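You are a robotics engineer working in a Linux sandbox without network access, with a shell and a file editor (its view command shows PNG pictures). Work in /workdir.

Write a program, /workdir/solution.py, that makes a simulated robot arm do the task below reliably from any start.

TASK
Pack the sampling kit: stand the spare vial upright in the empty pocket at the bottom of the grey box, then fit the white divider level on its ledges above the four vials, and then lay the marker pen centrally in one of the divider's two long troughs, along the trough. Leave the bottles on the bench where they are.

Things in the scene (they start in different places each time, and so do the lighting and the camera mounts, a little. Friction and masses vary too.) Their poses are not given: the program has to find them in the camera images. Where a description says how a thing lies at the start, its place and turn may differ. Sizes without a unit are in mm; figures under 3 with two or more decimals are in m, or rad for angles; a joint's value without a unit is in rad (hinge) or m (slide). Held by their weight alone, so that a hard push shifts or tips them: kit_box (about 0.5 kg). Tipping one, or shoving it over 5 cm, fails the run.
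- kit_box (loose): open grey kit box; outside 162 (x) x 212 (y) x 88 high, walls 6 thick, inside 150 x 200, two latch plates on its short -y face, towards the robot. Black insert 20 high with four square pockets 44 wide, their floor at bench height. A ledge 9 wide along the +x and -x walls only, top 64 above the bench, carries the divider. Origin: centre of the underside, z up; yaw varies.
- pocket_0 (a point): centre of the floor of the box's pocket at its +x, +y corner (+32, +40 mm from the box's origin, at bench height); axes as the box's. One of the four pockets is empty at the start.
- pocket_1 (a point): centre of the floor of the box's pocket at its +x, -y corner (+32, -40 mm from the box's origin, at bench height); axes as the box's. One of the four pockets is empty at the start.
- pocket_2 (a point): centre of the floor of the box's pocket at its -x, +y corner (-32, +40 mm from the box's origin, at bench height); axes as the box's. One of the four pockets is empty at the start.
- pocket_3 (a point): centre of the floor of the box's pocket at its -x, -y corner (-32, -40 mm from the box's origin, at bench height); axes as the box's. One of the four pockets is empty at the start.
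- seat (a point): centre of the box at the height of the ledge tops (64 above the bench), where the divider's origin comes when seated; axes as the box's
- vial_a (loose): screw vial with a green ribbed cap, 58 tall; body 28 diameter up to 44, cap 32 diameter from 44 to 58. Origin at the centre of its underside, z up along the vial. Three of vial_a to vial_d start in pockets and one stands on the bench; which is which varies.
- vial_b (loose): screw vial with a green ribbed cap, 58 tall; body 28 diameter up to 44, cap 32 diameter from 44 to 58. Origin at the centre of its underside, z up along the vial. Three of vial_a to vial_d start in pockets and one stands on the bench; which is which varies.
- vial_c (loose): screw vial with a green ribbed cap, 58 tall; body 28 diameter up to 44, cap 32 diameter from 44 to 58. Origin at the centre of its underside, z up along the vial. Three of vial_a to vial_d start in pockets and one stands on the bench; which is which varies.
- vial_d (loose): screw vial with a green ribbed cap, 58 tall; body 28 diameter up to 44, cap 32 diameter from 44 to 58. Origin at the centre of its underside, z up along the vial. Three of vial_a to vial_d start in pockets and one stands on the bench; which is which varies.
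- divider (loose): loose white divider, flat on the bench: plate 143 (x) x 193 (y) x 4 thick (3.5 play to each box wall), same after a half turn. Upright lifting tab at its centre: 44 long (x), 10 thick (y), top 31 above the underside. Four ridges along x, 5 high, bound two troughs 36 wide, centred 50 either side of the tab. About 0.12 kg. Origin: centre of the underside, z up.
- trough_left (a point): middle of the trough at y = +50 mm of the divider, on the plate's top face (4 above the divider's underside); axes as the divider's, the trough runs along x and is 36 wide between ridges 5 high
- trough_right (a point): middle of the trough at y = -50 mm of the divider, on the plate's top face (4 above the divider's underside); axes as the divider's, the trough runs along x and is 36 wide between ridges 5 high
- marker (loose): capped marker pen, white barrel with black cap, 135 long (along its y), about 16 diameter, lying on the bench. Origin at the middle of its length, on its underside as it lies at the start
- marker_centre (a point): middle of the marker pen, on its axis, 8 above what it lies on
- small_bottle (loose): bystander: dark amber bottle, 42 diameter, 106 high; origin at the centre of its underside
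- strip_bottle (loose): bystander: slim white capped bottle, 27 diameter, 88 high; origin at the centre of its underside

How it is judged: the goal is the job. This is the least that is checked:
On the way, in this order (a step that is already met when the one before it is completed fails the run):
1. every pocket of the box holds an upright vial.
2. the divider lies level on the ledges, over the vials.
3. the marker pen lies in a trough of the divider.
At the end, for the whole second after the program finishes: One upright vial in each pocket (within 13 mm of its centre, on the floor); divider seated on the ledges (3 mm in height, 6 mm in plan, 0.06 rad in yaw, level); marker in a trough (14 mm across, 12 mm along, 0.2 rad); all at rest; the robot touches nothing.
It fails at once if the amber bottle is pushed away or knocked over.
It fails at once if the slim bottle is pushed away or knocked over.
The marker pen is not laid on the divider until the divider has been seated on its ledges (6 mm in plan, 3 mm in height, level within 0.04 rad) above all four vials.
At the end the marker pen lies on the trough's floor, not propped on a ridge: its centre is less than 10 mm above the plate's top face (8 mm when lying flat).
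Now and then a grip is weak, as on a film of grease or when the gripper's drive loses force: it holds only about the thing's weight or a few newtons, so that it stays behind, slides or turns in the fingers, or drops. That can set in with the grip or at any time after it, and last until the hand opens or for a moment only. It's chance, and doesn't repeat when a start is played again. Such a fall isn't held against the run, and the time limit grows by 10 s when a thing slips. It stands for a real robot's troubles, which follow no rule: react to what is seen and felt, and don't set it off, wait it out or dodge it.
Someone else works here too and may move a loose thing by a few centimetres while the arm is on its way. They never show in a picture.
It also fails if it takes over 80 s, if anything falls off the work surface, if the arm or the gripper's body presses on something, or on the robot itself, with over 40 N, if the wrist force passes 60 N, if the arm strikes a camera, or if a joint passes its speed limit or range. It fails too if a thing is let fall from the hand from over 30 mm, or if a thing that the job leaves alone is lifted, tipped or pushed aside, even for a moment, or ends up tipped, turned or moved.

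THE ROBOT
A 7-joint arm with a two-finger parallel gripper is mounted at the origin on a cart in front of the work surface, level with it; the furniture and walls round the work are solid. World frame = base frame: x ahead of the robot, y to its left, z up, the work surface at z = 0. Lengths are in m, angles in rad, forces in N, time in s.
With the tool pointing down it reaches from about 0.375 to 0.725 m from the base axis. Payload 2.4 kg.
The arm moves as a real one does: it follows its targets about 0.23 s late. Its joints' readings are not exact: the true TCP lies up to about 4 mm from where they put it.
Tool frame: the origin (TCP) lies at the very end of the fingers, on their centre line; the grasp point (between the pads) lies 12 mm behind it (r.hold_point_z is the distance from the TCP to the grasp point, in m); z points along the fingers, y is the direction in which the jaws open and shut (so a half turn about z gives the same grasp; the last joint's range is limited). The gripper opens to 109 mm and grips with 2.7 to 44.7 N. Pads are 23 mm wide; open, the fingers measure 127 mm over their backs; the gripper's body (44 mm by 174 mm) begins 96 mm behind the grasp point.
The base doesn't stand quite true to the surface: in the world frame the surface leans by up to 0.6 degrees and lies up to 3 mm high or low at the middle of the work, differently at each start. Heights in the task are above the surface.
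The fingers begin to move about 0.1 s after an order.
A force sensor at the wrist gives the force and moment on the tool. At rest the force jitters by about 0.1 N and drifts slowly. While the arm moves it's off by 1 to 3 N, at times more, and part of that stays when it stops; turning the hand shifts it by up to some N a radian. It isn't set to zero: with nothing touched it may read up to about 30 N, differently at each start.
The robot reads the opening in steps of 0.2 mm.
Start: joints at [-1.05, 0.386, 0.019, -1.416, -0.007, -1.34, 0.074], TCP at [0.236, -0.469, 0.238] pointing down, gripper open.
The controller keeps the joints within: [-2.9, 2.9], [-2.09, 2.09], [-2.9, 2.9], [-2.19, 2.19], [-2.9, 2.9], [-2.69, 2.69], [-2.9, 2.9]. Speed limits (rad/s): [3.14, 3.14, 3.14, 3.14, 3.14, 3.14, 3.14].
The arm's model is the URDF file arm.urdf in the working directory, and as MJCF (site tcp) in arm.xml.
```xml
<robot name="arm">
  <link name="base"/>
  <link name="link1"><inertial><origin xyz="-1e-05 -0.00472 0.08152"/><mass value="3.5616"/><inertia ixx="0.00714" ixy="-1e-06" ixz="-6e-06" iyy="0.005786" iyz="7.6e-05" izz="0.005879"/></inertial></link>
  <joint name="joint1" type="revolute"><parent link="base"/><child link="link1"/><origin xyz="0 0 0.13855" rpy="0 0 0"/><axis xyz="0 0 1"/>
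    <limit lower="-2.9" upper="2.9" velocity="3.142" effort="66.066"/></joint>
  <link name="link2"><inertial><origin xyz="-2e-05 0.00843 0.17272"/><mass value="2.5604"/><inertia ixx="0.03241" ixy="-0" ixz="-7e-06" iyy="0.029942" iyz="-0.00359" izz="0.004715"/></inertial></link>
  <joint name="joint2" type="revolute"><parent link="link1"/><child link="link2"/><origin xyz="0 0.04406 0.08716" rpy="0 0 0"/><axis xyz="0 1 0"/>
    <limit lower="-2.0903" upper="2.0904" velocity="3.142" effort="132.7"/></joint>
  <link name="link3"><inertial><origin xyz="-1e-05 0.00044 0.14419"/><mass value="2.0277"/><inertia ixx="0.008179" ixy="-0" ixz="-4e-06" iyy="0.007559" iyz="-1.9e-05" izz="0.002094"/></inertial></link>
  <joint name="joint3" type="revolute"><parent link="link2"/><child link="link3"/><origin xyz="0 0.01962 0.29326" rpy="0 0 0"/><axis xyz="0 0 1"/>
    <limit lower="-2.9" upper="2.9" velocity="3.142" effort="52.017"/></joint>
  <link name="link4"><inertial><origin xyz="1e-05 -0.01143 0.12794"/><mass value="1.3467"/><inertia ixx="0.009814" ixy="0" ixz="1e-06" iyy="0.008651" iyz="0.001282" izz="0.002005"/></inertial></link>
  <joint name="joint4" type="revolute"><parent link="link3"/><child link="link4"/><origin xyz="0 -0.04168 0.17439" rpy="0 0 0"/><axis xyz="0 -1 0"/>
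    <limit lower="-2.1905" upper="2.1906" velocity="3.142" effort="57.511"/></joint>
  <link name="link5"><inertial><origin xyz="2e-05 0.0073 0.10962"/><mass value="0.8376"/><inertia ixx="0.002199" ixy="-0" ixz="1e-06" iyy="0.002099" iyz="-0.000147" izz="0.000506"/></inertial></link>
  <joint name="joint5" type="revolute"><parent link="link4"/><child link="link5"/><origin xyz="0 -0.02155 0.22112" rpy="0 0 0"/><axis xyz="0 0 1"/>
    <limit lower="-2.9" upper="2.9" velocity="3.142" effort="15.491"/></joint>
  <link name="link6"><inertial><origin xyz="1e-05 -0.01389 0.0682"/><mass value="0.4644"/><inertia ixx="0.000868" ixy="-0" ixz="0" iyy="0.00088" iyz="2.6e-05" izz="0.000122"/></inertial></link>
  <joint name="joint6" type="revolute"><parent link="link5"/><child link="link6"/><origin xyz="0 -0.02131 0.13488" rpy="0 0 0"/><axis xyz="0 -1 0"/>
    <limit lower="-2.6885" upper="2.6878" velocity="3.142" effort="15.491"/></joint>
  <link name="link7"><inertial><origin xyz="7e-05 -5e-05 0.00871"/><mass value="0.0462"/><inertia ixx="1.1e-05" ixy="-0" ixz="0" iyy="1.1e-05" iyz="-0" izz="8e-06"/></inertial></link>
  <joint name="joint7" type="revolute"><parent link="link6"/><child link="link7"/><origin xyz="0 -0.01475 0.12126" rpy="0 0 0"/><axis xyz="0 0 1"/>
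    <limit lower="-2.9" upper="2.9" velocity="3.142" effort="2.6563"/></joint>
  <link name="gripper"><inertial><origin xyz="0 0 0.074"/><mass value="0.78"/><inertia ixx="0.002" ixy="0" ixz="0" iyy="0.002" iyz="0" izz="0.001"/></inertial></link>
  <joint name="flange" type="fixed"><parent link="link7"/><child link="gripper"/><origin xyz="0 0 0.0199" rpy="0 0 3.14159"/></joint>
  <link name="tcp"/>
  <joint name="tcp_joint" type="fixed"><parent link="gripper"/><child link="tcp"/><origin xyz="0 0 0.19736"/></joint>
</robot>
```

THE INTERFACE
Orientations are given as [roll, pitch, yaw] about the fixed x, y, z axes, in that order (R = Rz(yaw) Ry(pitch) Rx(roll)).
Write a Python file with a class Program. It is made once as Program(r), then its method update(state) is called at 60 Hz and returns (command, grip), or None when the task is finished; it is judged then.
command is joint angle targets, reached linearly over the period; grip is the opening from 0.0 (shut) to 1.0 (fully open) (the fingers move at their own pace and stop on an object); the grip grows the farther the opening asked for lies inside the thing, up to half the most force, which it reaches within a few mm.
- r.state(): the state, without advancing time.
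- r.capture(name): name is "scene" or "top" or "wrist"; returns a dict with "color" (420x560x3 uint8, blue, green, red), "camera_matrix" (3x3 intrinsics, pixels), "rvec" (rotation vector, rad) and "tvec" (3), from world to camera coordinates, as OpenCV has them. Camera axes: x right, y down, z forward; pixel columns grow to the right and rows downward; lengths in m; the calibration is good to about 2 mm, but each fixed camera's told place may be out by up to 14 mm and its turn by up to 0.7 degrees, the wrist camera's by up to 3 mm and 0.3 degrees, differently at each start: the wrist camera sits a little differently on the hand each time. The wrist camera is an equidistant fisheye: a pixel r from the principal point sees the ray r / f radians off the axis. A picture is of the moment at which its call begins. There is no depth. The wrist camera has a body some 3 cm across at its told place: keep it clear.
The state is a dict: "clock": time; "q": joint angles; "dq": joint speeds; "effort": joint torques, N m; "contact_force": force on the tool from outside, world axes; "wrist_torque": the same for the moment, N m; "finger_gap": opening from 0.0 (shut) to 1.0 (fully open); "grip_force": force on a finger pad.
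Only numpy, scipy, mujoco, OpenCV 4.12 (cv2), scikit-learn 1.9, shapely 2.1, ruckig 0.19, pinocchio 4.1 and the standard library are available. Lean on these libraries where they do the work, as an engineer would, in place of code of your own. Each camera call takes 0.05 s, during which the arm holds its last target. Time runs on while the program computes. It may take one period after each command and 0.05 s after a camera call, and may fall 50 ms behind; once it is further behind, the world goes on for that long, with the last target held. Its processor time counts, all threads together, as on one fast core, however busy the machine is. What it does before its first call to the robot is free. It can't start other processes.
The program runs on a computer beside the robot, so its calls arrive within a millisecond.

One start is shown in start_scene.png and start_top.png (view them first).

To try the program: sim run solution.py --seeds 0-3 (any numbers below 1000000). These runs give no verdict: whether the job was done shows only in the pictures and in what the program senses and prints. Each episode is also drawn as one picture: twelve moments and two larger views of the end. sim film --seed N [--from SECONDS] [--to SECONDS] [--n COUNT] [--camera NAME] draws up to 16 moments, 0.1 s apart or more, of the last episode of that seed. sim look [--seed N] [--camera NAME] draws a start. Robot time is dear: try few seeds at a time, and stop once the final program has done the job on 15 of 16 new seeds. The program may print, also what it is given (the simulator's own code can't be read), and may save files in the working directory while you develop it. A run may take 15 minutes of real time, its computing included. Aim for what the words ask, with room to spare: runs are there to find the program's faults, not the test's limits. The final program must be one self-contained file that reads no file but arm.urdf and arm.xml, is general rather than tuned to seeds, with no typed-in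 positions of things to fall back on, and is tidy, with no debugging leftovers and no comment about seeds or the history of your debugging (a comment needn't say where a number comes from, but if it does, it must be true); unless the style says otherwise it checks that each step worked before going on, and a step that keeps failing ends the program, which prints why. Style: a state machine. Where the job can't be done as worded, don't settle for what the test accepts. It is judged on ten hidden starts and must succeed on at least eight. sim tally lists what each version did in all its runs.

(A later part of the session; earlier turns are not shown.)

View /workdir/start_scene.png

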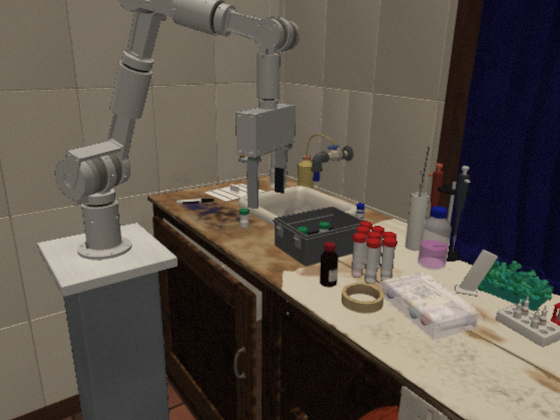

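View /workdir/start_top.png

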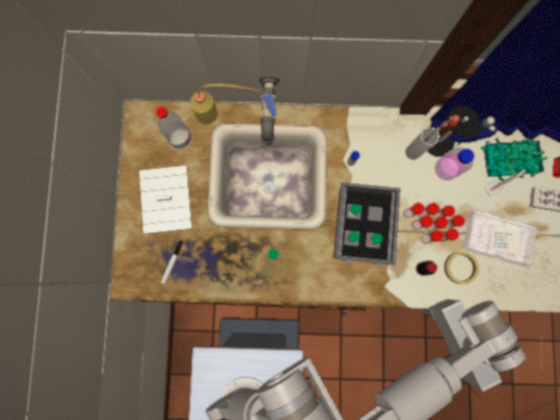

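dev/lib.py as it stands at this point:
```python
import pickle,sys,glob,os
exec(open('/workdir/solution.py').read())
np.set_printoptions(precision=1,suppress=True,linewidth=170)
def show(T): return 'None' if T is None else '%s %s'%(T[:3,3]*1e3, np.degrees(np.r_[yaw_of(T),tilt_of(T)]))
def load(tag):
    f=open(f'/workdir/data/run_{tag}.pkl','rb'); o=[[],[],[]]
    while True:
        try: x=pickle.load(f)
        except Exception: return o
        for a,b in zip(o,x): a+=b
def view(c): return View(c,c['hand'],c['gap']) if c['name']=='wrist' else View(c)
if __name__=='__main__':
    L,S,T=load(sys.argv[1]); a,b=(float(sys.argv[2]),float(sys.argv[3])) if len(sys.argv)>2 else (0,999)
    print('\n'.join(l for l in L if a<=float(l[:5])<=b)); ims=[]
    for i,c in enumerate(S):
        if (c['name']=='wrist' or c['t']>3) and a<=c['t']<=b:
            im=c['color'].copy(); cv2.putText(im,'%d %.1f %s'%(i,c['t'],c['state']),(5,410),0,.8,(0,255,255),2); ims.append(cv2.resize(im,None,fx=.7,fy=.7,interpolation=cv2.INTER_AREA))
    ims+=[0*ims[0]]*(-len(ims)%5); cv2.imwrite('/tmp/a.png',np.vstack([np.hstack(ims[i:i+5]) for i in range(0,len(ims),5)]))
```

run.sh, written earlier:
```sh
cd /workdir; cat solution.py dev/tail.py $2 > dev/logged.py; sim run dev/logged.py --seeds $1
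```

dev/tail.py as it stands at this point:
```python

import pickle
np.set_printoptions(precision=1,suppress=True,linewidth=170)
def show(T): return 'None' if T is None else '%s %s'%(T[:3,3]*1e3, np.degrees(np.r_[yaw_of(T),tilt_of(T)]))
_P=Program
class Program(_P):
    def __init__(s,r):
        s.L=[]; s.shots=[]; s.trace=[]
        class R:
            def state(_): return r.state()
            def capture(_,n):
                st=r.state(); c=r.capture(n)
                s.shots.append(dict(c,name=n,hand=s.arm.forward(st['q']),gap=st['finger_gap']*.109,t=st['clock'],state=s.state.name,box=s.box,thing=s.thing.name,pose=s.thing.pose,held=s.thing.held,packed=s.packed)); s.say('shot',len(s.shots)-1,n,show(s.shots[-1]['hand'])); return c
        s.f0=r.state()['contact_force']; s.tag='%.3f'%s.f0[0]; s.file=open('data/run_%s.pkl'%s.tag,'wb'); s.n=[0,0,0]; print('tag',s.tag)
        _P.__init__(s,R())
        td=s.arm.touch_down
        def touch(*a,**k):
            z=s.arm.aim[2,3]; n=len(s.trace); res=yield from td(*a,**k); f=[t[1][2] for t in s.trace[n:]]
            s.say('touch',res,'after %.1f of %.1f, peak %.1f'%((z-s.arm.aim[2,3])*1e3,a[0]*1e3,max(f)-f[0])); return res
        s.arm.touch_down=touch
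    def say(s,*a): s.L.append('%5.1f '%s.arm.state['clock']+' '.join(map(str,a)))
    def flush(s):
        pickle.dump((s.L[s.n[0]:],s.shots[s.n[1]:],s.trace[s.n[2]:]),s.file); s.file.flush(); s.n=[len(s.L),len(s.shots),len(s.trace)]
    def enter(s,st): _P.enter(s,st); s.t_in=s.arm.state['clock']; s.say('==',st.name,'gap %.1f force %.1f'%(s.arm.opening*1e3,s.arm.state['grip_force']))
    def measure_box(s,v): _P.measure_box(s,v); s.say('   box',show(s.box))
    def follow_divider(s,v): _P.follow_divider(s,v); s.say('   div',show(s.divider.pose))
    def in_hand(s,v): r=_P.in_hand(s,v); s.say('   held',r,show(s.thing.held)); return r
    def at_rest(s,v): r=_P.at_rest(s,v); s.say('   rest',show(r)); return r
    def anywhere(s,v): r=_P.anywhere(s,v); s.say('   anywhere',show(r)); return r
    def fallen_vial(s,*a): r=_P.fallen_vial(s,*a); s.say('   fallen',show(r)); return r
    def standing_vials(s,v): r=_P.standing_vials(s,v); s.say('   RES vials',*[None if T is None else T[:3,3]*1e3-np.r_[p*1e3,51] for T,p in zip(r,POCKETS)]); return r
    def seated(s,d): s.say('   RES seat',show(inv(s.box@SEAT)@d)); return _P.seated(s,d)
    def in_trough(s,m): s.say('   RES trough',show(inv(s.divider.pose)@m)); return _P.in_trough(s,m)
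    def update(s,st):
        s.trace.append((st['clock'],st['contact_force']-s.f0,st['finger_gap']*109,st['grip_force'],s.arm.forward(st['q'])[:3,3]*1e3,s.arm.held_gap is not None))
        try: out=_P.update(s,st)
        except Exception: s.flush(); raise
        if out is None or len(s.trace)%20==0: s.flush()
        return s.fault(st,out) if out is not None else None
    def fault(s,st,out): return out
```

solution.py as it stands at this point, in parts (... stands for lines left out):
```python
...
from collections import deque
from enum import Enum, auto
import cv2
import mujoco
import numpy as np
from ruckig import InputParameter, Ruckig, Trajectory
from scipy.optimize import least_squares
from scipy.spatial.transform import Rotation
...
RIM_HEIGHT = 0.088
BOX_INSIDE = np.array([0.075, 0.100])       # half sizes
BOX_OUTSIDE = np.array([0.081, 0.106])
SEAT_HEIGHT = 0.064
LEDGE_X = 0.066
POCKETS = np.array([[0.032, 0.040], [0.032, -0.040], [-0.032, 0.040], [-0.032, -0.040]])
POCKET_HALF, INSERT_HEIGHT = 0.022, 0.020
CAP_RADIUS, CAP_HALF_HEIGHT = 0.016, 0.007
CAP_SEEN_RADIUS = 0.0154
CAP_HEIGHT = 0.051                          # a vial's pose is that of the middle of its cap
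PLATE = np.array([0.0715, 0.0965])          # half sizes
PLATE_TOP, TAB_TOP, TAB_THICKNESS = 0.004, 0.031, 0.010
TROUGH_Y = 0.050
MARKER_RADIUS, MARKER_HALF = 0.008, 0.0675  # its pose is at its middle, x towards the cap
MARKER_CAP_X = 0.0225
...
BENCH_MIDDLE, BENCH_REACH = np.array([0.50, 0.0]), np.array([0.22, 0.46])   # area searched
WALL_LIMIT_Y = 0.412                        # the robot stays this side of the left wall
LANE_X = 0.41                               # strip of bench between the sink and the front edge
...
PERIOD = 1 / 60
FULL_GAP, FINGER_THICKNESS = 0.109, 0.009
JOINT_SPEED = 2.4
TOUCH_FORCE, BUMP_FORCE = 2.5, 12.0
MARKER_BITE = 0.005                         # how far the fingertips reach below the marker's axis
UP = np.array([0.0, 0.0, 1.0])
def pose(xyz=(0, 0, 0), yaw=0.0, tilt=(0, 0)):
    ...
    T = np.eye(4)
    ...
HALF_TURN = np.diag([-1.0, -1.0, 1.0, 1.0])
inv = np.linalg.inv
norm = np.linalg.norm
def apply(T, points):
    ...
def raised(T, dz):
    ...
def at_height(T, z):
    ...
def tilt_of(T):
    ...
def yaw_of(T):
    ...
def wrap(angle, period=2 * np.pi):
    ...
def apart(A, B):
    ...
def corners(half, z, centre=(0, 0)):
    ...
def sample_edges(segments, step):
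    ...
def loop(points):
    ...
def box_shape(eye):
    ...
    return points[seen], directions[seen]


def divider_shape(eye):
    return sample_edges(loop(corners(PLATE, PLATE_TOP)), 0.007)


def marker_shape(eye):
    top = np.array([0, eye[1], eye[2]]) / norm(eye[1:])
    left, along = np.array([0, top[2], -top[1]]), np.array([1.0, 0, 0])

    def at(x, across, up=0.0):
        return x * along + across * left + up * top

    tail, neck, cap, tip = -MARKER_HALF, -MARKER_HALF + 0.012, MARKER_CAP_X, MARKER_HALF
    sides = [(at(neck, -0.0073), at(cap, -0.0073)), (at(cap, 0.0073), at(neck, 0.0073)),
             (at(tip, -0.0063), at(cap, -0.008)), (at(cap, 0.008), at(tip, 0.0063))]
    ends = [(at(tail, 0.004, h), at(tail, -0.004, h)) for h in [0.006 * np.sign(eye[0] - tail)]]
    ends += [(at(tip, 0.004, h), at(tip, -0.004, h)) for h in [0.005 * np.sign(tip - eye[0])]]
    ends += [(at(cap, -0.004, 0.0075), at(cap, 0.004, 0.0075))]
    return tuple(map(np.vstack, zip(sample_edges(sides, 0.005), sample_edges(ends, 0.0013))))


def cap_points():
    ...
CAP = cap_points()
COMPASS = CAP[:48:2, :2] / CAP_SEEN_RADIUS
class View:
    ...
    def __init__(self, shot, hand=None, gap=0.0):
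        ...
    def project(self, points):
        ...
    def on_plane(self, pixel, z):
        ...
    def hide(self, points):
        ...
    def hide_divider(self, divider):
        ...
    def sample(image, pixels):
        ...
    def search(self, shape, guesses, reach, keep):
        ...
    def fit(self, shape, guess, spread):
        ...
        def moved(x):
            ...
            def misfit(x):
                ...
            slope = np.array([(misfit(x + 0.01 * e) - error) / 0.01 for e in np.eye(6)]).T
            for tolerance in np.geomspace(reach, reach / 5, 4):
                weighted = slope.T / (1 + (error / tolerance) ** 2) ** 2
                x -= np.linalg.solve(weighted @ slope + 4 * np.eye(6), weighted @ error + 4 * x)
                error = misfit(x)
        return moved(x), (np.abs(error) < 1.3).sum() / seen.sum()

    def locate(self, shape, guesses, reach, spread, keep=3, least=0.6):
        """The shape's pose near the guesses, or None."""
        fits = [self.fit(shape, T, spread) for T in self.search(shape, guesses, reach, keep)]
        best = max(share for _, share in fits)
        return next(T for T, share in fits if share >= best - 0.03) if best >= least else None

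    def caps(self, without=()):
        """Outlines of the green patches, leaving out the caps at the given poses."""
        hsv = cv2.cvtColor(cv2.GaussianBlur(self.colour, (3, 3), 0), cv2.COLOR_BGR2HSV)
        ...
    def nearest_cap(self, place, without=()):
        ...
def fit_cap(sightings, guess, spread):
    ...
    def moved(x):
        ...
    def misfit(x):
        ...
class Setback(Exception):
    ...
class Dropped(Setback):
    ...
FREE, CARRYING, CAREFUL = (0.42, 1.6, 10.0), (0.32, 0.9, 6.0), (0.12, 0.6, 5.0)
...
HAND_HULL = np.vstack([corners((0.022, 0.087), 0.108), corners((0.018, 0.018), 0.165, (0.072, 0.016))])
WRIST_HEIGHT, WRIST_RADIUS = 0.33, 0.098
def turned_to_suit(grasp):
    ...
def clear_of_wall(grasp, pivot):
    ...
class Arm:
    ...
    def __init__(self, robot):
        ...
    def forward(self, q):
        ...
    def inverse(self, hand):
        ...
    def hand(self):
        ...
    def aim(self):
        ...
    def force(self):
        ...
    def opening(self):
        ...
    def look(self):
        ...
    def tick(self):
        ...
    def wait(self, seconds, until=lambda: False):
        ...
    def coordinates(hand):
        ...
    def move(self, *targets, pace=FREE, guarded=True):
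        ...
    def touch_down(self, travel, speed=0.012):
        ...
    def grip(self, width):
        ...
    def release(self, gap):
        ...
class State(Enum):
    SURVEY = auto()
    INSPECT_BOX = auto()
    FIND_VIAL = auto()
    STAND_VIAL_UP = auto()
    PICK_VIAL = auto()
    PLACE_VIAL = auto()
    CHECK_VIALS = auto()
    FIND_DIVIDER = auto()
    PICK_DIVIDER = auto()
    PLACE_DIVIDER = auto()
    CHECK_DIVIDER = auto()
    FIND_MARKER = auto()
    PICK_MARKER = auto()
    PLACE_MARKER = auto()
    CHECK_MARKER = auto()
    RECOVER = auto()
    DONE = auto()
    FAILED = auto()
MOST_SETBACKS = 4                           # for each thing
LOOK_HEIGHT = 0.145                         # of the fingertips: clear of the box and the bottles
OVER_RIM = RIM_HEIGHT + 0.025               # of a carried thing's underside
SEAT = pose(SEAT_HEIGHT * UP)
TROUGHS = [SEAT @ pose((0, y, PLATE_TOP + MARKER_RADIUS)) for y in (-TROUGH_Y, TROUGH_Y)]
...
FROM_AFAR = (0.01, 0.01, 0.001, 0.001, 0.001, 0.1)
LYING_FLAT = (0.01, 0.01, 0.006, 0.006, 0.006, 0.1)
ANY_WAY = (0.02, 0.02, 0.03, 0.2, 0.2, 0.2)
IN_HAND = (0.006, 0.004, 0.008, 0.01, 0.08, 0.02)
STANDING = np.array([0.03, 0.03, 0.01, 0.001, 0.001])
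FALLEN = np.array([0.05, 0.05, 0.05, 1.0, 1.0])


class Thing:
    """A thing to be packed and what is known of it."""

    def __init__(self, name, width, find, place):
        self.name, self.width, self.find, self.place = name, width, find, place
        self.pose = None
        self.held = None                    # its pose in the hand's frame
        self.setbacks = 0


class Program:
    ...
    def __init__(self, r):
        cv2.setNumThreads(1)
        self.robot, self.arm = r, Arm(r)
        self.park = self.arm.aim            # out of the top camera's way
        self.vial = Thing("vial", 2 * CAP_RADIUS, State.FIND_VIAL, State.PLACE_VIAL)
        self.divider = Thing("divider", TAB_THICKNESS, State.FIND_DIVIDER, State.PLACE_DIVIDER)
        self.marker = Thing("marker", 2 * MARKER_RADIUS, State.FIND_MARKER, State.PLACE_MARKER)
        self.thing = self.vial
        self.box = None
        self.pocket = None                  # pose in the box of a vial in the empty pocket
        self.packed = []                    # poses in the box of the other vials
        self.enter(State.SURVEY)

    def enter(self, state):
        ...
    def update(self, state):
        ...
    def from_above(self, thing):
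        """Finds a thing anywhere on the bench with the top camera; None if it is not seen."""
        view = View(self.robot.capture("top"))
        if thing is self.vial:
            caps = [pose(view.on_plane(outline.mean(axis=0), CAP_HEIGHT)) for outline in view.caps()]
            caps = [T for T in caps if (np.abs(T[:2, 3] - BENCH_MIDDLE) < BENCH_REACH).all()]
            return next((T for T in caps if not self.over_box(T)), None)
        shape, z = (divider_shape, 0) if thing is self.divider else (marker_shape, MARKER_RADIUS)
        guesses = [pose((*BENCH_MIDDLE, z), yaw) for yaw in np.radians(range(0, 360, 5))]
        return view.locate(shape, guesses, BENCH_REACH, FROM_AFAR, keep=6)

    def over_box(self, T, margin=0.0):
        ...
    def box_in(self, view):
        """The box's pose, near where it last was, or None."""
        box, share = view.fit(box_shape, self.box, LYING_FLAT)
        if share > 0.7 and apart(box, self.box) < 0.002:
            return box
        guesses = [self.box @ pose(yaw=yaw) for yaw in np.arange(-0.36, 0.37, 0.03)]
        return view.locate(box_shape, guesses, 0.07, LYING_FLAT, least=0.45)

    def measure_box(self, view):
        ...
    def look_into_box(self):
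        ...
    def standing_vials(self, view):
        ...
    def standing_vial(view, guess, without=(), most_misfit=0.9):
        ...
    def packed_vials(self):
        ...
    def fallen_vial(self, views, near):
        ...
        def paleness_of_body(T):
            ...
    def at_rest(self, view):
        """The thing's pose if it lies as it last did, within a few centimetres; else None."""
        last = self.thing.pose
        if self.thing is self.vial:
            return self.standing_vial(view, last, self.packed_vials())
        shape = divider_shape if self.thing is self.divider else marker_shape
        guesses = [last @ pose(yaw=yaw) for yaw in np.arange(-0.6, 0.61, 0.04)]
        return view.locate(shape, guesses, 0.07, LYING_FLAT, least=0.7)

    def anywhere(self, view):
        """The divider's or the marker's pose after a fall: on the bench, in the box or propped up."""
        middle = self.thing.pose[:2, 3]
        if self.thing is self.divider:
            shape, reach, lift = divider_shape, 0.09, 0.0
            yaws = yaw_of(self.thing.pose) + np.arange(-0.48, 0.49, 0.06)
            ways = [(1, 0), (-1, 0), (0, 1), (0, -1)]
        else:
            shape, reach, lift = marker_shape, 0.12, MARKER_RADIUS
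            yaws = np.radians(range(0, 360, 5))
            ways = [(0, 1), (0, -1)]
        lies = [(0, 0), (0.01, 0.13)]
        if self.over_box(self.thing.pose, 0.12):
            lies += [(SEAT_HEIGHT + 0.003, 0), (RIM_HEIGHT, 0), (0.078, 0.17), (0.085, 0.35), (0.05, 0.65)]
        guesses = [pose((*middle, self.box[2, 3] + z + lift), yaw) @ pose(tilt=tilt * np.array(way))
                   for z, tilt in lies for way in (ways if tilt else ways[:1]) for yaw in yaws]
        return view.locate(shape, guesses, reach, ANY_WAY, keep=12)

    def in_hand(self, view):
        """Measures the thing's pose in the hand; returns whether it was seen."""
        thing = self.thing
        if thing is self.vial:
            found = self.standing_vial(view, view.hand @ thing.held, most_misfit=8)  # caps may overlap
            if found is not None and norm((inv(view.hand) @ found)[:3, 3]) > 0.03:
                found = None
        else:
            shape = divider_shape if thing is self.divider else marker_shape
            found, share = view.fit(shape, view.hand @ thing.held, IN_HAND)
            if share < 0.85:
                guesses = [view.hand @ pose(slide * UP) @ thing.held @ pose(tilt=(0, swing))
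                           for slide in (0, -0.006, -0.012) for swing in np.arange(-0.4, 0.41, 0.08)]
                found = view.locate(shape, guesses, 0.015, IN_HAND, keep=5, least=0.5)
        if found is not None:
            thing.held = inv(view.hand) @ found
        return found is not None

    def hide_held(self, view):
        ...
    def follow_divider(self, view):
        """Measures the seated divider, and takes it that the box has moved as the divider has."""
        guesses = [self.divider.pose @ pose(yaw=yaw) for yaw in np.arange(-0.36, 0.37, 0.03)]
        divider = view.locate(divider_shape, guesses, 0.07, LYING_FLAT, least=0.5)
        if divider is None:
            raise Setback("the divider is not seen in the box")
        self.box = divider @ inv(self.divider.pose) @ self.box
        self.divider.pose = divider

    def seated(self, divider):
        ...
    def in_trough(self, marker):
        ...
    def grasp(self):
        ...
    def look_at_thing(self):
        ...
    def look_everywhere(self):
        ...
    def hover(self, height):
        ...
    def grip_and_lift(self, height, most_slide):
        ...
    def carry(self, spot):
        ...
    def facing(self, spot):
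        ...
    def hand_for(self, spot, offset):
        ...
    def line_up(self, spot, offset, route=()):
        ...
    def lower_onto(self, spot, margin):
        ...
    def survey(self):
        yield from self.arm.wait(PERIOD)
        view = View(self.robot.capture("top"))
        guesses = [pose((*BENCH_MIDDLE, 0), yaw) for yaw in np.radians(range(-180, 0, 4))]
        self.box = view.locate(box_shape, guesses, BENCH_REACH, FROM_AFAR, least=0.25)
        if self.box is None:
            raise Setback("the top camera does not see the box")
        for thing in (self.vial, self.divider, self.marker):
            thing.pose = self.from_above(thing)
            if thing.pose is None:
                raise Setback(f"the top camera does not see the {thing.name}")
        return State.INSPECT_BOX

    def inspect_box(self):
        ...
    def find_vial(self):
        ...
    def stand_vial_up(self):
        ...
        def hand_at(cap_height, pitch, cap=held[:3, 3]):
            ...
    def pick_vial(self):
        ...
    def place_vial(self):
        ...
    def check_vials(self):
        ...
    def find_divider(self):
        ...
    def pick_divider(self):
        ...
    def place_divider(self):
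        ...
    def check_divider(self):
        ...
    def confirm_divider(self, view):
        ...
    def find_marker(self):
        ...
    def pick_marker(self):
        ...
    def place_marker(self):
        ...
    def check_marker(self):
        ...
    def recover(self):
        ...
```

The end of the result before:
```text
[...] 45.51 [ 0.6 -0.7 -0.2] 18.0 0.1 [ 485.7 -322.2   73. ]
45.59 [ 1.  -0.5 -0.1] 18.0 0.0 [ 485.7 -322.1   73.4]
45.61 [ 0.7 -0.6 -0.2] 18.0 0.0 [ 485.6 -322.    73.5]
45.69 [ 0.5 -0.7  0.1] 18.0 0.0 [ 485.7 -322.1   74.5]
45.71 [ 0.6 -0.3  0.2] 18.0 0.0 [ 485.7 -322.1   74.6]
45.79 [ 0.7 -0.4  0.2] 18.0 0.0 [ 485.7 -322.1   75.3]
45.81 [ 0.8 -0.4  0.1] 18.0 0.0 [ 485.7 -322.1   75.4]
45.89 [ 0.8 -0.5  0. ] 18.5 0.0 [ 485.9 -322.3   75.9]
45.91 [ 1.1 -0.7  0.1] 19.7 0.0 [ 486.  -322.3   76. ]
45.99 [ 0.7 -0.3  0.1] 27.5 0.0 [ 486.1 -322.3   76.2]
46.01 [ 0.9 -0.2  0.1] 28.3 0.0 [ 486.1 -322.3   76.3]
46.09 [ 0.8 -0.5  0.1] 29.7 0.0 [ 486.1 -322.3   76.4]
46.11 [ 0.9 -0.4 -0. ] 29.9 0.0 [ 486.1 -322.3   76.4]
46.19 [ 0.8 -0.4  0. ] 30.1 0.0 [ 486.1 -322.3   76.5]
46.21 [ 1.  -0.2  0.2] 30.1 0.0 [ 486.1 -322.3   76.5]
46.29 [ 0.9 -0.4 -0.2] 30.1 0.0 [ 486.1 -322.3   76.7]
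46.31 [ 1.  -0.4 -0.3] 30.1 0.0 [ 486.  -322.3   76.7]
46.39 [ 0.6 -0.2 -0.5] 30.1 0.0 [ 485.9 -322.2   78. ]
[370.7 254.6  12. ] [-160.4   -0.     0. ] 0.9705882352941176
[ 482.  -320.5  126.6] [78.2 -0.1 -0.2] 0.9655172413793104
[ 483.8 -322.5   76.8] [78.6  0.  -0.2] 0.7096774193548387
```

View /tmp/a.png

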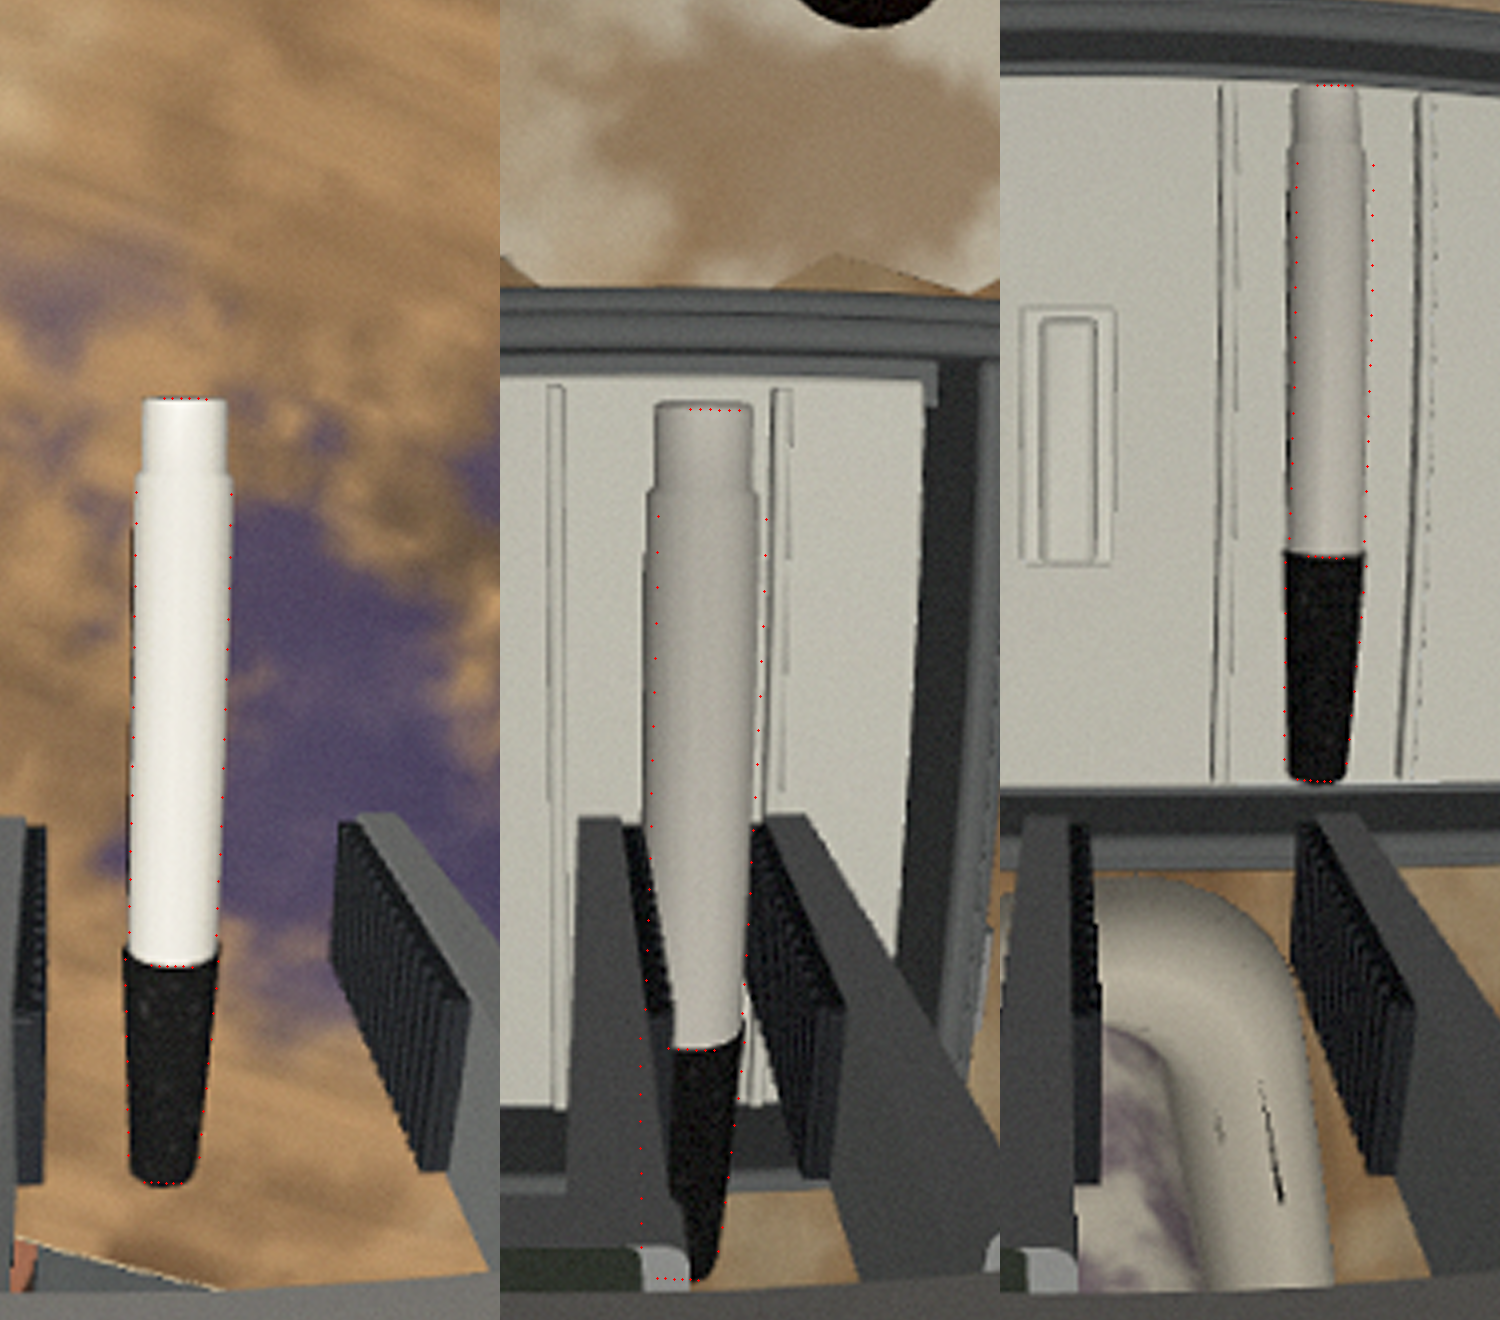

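```bash
cd /workdir; cat > dev/ed.py <<'E'
s=open('/workdir/solution.py').read()
def rep(a,b):
    global s
    assert a in s,a
    s=s.replace(a,b); open('/workdir/solution.py','w').write(s)
E
python3 - <<'E'
exec(open('dev/ed.py').read())
rep("def marker_shape(eye):","def marker_shape(eye, on_white=False):")
rep('''    sides = [(at(neck, -0.0073), at(cap, -0.0073)), (at(cap, 0.0073), at(neck, 0.0073)),
             (at(tip, -0.0063), at(cap, -0.008)), (at(cap, 0.008), at(tip, 0.0063))]
    ends = [(at(tail, 0.004, h), at(tail, -0.004, h)) for h in [0.006 * np.sign(eye[0] - tail)]]
    ends += [(at(tip, 0.004, h), at(tip, -0.004, h)) for h in [0.005 * np.sign(tip - eye[0])]]
    ends += [(at(cap, -0.004, 0.0075), at(cap, 0.004, 0.0075))]
    return tuple(map(np.vstack, zip(sample_edges(sides, 0.005), sample_edges(ends, 0.0013))))
''','''    pale = -1 if on_white else 1            # is the barrel paler than what lies behind it?
    barrel, tail_up, tip_up = 0.0073 * pale, 0.006 * np.sign(eye[0] - tail), 0.005 * np.sign(tip - eye[0])
    sides = [(at(neck, -barrel), at(cap, -barrel)), (at(cap, barrel), at(neck, barrel)),
             (at(tip, -0.0063), at(cap, -0.008)), (at(cap, 0.008), at(tip, 0.0063))]
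    ends = [(at(tail, 0.004, tail_up), at(tail, -0.004, tail_up)),
            (at(tip, 0.004, tip_up), at(tip, -0.004, tip_up)),
            (at(cap, -0.004, 0.0075), at(cap, 0.004, 0.0075))]
    return tuple(map(np.vstack, zip(sample_edges(sides, 0.005), sample_edges(ends, 0.0013))))


def marker_shape_on_white(eye):
    return marker_shape(eye, on_white=True)
''')
rep('''    def locate(self, shape, guesses, reach, spread, keep=3, least=0.6):
        """The shape's pose near the guesses, or None."""
        fits = [self.fit(shape, T, spread) for T in self.search(shape, guesses, reach, keep)]
''','''    def locate(self, shapes, guesses, reach, spread, keep=3, least=0.6):
        """The pose, near the guesses, of a thing that looks like one of the shapes; or None."""
        fits = [self.fit(shape, T, spread) for shape in shapes for T in self.search(shape, guesses, reach, keep)]
''')
rep("locate(box_shape,","locate([box_shape],"); rep("locate(divider_shape,","locate([divider_shape],")
rep('''    def __init__(self, name, width, find, place):
        self.name, self.width, self.find, self.place = name, width, find, place
''','''    def __init__(self, name, width, find, place, *shapes):
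        self.name, self.width, self.shapes = name, width, shapes
        self.find, self.place = find, place     # the states that take its step up again
''')
rep("State.FIND_DIVIDER, State.PLACE_DIVIDER)","State.FIND_DIVIDER, State.PLACE_DIVIDER, divider_shape)")
rep("State.FIND_MARKER, State.PLACE_MARKER)","State.FIND_MARKER, State.PLACE_MARKER,\n                            marker_shape, marker_shape_on_white)")
rep("        shape, z = (divider_shape, 0) if thing is self.divider else (marker_shape, MARKER_RADIUS)\n","        z = 0 if thing is self.divider else MARKER_RADIUS\n")
rep("view.locate(shape, guesses, BENCH_REACH, FROM_AFAR, keep=6)","view.locate(thing.shapes[:1], guesses, BENCH_REACH, FROM_AFAR, keep=4)")
rep("        shape = divider_shape if self.thing is self.divider else marker_shape\n","")
rep("view.locate(shape, guesses, 0.07","view.locate(self.thing.shapes, guesses, 0.07")
rep("shape, reach, lift = divider_shape, ","reach, lift = "); rep("shape, reach, lift = marker_shape, ","reach, lift = ")
rep("view.locate(shape, guesses, reach, ANY_WAY, keep=12)","view.locate(self.thing.shapes, guesses, reach, ANY_WAY, keep=12)")
rep('''            shape = divider_shape if thing is self.divider else marker_shape
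            found, share = view.fit(shape, view.hand @ thing.held, IN_HAND)
''','''            found, share = max((view.fit(shape, view.hand @ thing.held, IN_HAND) for shape in thing.shapes),
                               key=lambda fit: fit[1])
''')
rep("view.locate(shape, guesses, 0.015","view.locate(thing.shapes, guesses, 0.015")
E
cat > dev/sum.py <<'E'
import sys; sys.path.insert(0,'/workdir/dev')
from lib import *
import re
for l in sys.stdin:
    if 'drawn' in l or 'printed' in l: continue
    print(l.rstrip().replace("(forces smoothed over 0.04 s; joint_speed as a share of its limit)",""))
    m=re.match(r'\s+tag (\S+)',l)
    if m:
        L,S,T=load(m[1])
        for k in ('RES vials','RES seat','RES trough'): print('      ',([x for x in L if k in x] or ['-'])[-1])
        w=[t[0] for t in T if t[5] and t[3]<19]
        print('       touch',[' '.join(x.split()[2:5:2])+'/'+x.split()[-1] for x in L if 'touch' in x], 'WEAK %.1f-%.1f n=%d'%(w[0],w[-1],len(w)) if w else '')
E
sed -i 's/--seeds $1/--seeds $1 | tee -a data\/all.log > \/tmp\/out.txt; python3 dev\/sum.py < \/tmp\/out.txt/' dev/run.sh; bash dev/run.sh 19; bash dev/run.sh 30;  bash dev/run.sh 27
```

```text
seed 19: ran (33.54 s, 0.19 s of it while the program computed)
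  peaks : {'wrist_N': 5.23, 'joint_speed': 0.46}
    tag -3.437
        14.8    RES vials [ 1.8 -0.1  1.7] [-0.7  1.1  2.9] [-0.4 -0.3  0.9] [-2.6 -2.3  1.2]
        30.4    RES seat [-0.1 -0.2 -1.8] [179.9   0.   -0.1]
       -
       touch ['True 8.9/5.0', 'False 12.0/0.5', 'True 5.5/6.8'] 
    30.4 s, FIND_MARKER: it is too close to the wall
    30.9 s, FIND_MARKER: it is too close to the wall
    31.3 s, FIND_MARKER: it is too close to the wall
    31.8 s, FIND_MARKER: it is too close to the wall
    32.2 s, FIND_MARKER: it is too close to the wall
    Stopped: packing the marker keeps failing, for the reasons above.
1 run
seed 30: ran (70.76 s, 1.57 s of it while the program computed)
  peaks : {'wrist_N': 10.96, 'joint_speed': 0.43}
    tag 1.849
        14.5    RES vials [1.3 0.1 2.7] [ 2.4 -0.4  2.7] [1.  1.2 1.5] [-1.8  0.5  0.6]
        69.4    RES seat [ 0.2  0.8 -1.7] [ 0.   0.4 -0.2]
        67.7    RES trough [  0.1 -51.9  15.9] [ 0.4  0.1 -3.4]
       touch ['True 8.6/4.7', 'False 12.0/0.3', 'True 5.6/5.8', 'True 8.2/10.9', 'True 7.1/11.3', 'True 6.8/10.4', 'True 4.7/5.3'] WEAK 40.7-48.9 n=44
    34.1 s, PICK_MARKER: it is not seen from close by
    41.1 s, PICK_MARKER: it slipped out of the fingers
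    48.9 s, PICK_MARKER: it slipped out of the fingers
    66.0 s, CHECK_MARKER: the marker does not lie centrally in a trough
    69.4 s, CHECK_MARKER: the marker does not lie centrally in a trough
    Stopped: packing the marker keeps failing, for the reasons above.
1 run
seed 27: ran (49.16 s, 0.21 s of it while the program computed)
  peaks : {'wrist_N': 8.26, 'joint_speed': 0.41}; upsets: ['divider was moved 32 mm at 16.2 s']
    tag -2.469
        15.1    RES vials [1.9 0.  2.5] [2.1 2.7 1.8] [ 1.6 -1.5  1.7] [1.1 2.5 2. ]
        47.8    RES seat [ 0.   0.8 -1.7] [0.1 0.2 0.1]
        47.8    RES trough [  0.9 -50.4  11.2] [-180.   -0.   -0.]
       touch ['True 9.8/3.7', 'False 12.0/0.5', 'True 5.5/4.3', 'True 2.9/9.5', 'True 8.9/6.6'] 
    The kit is packed.
1 run
```

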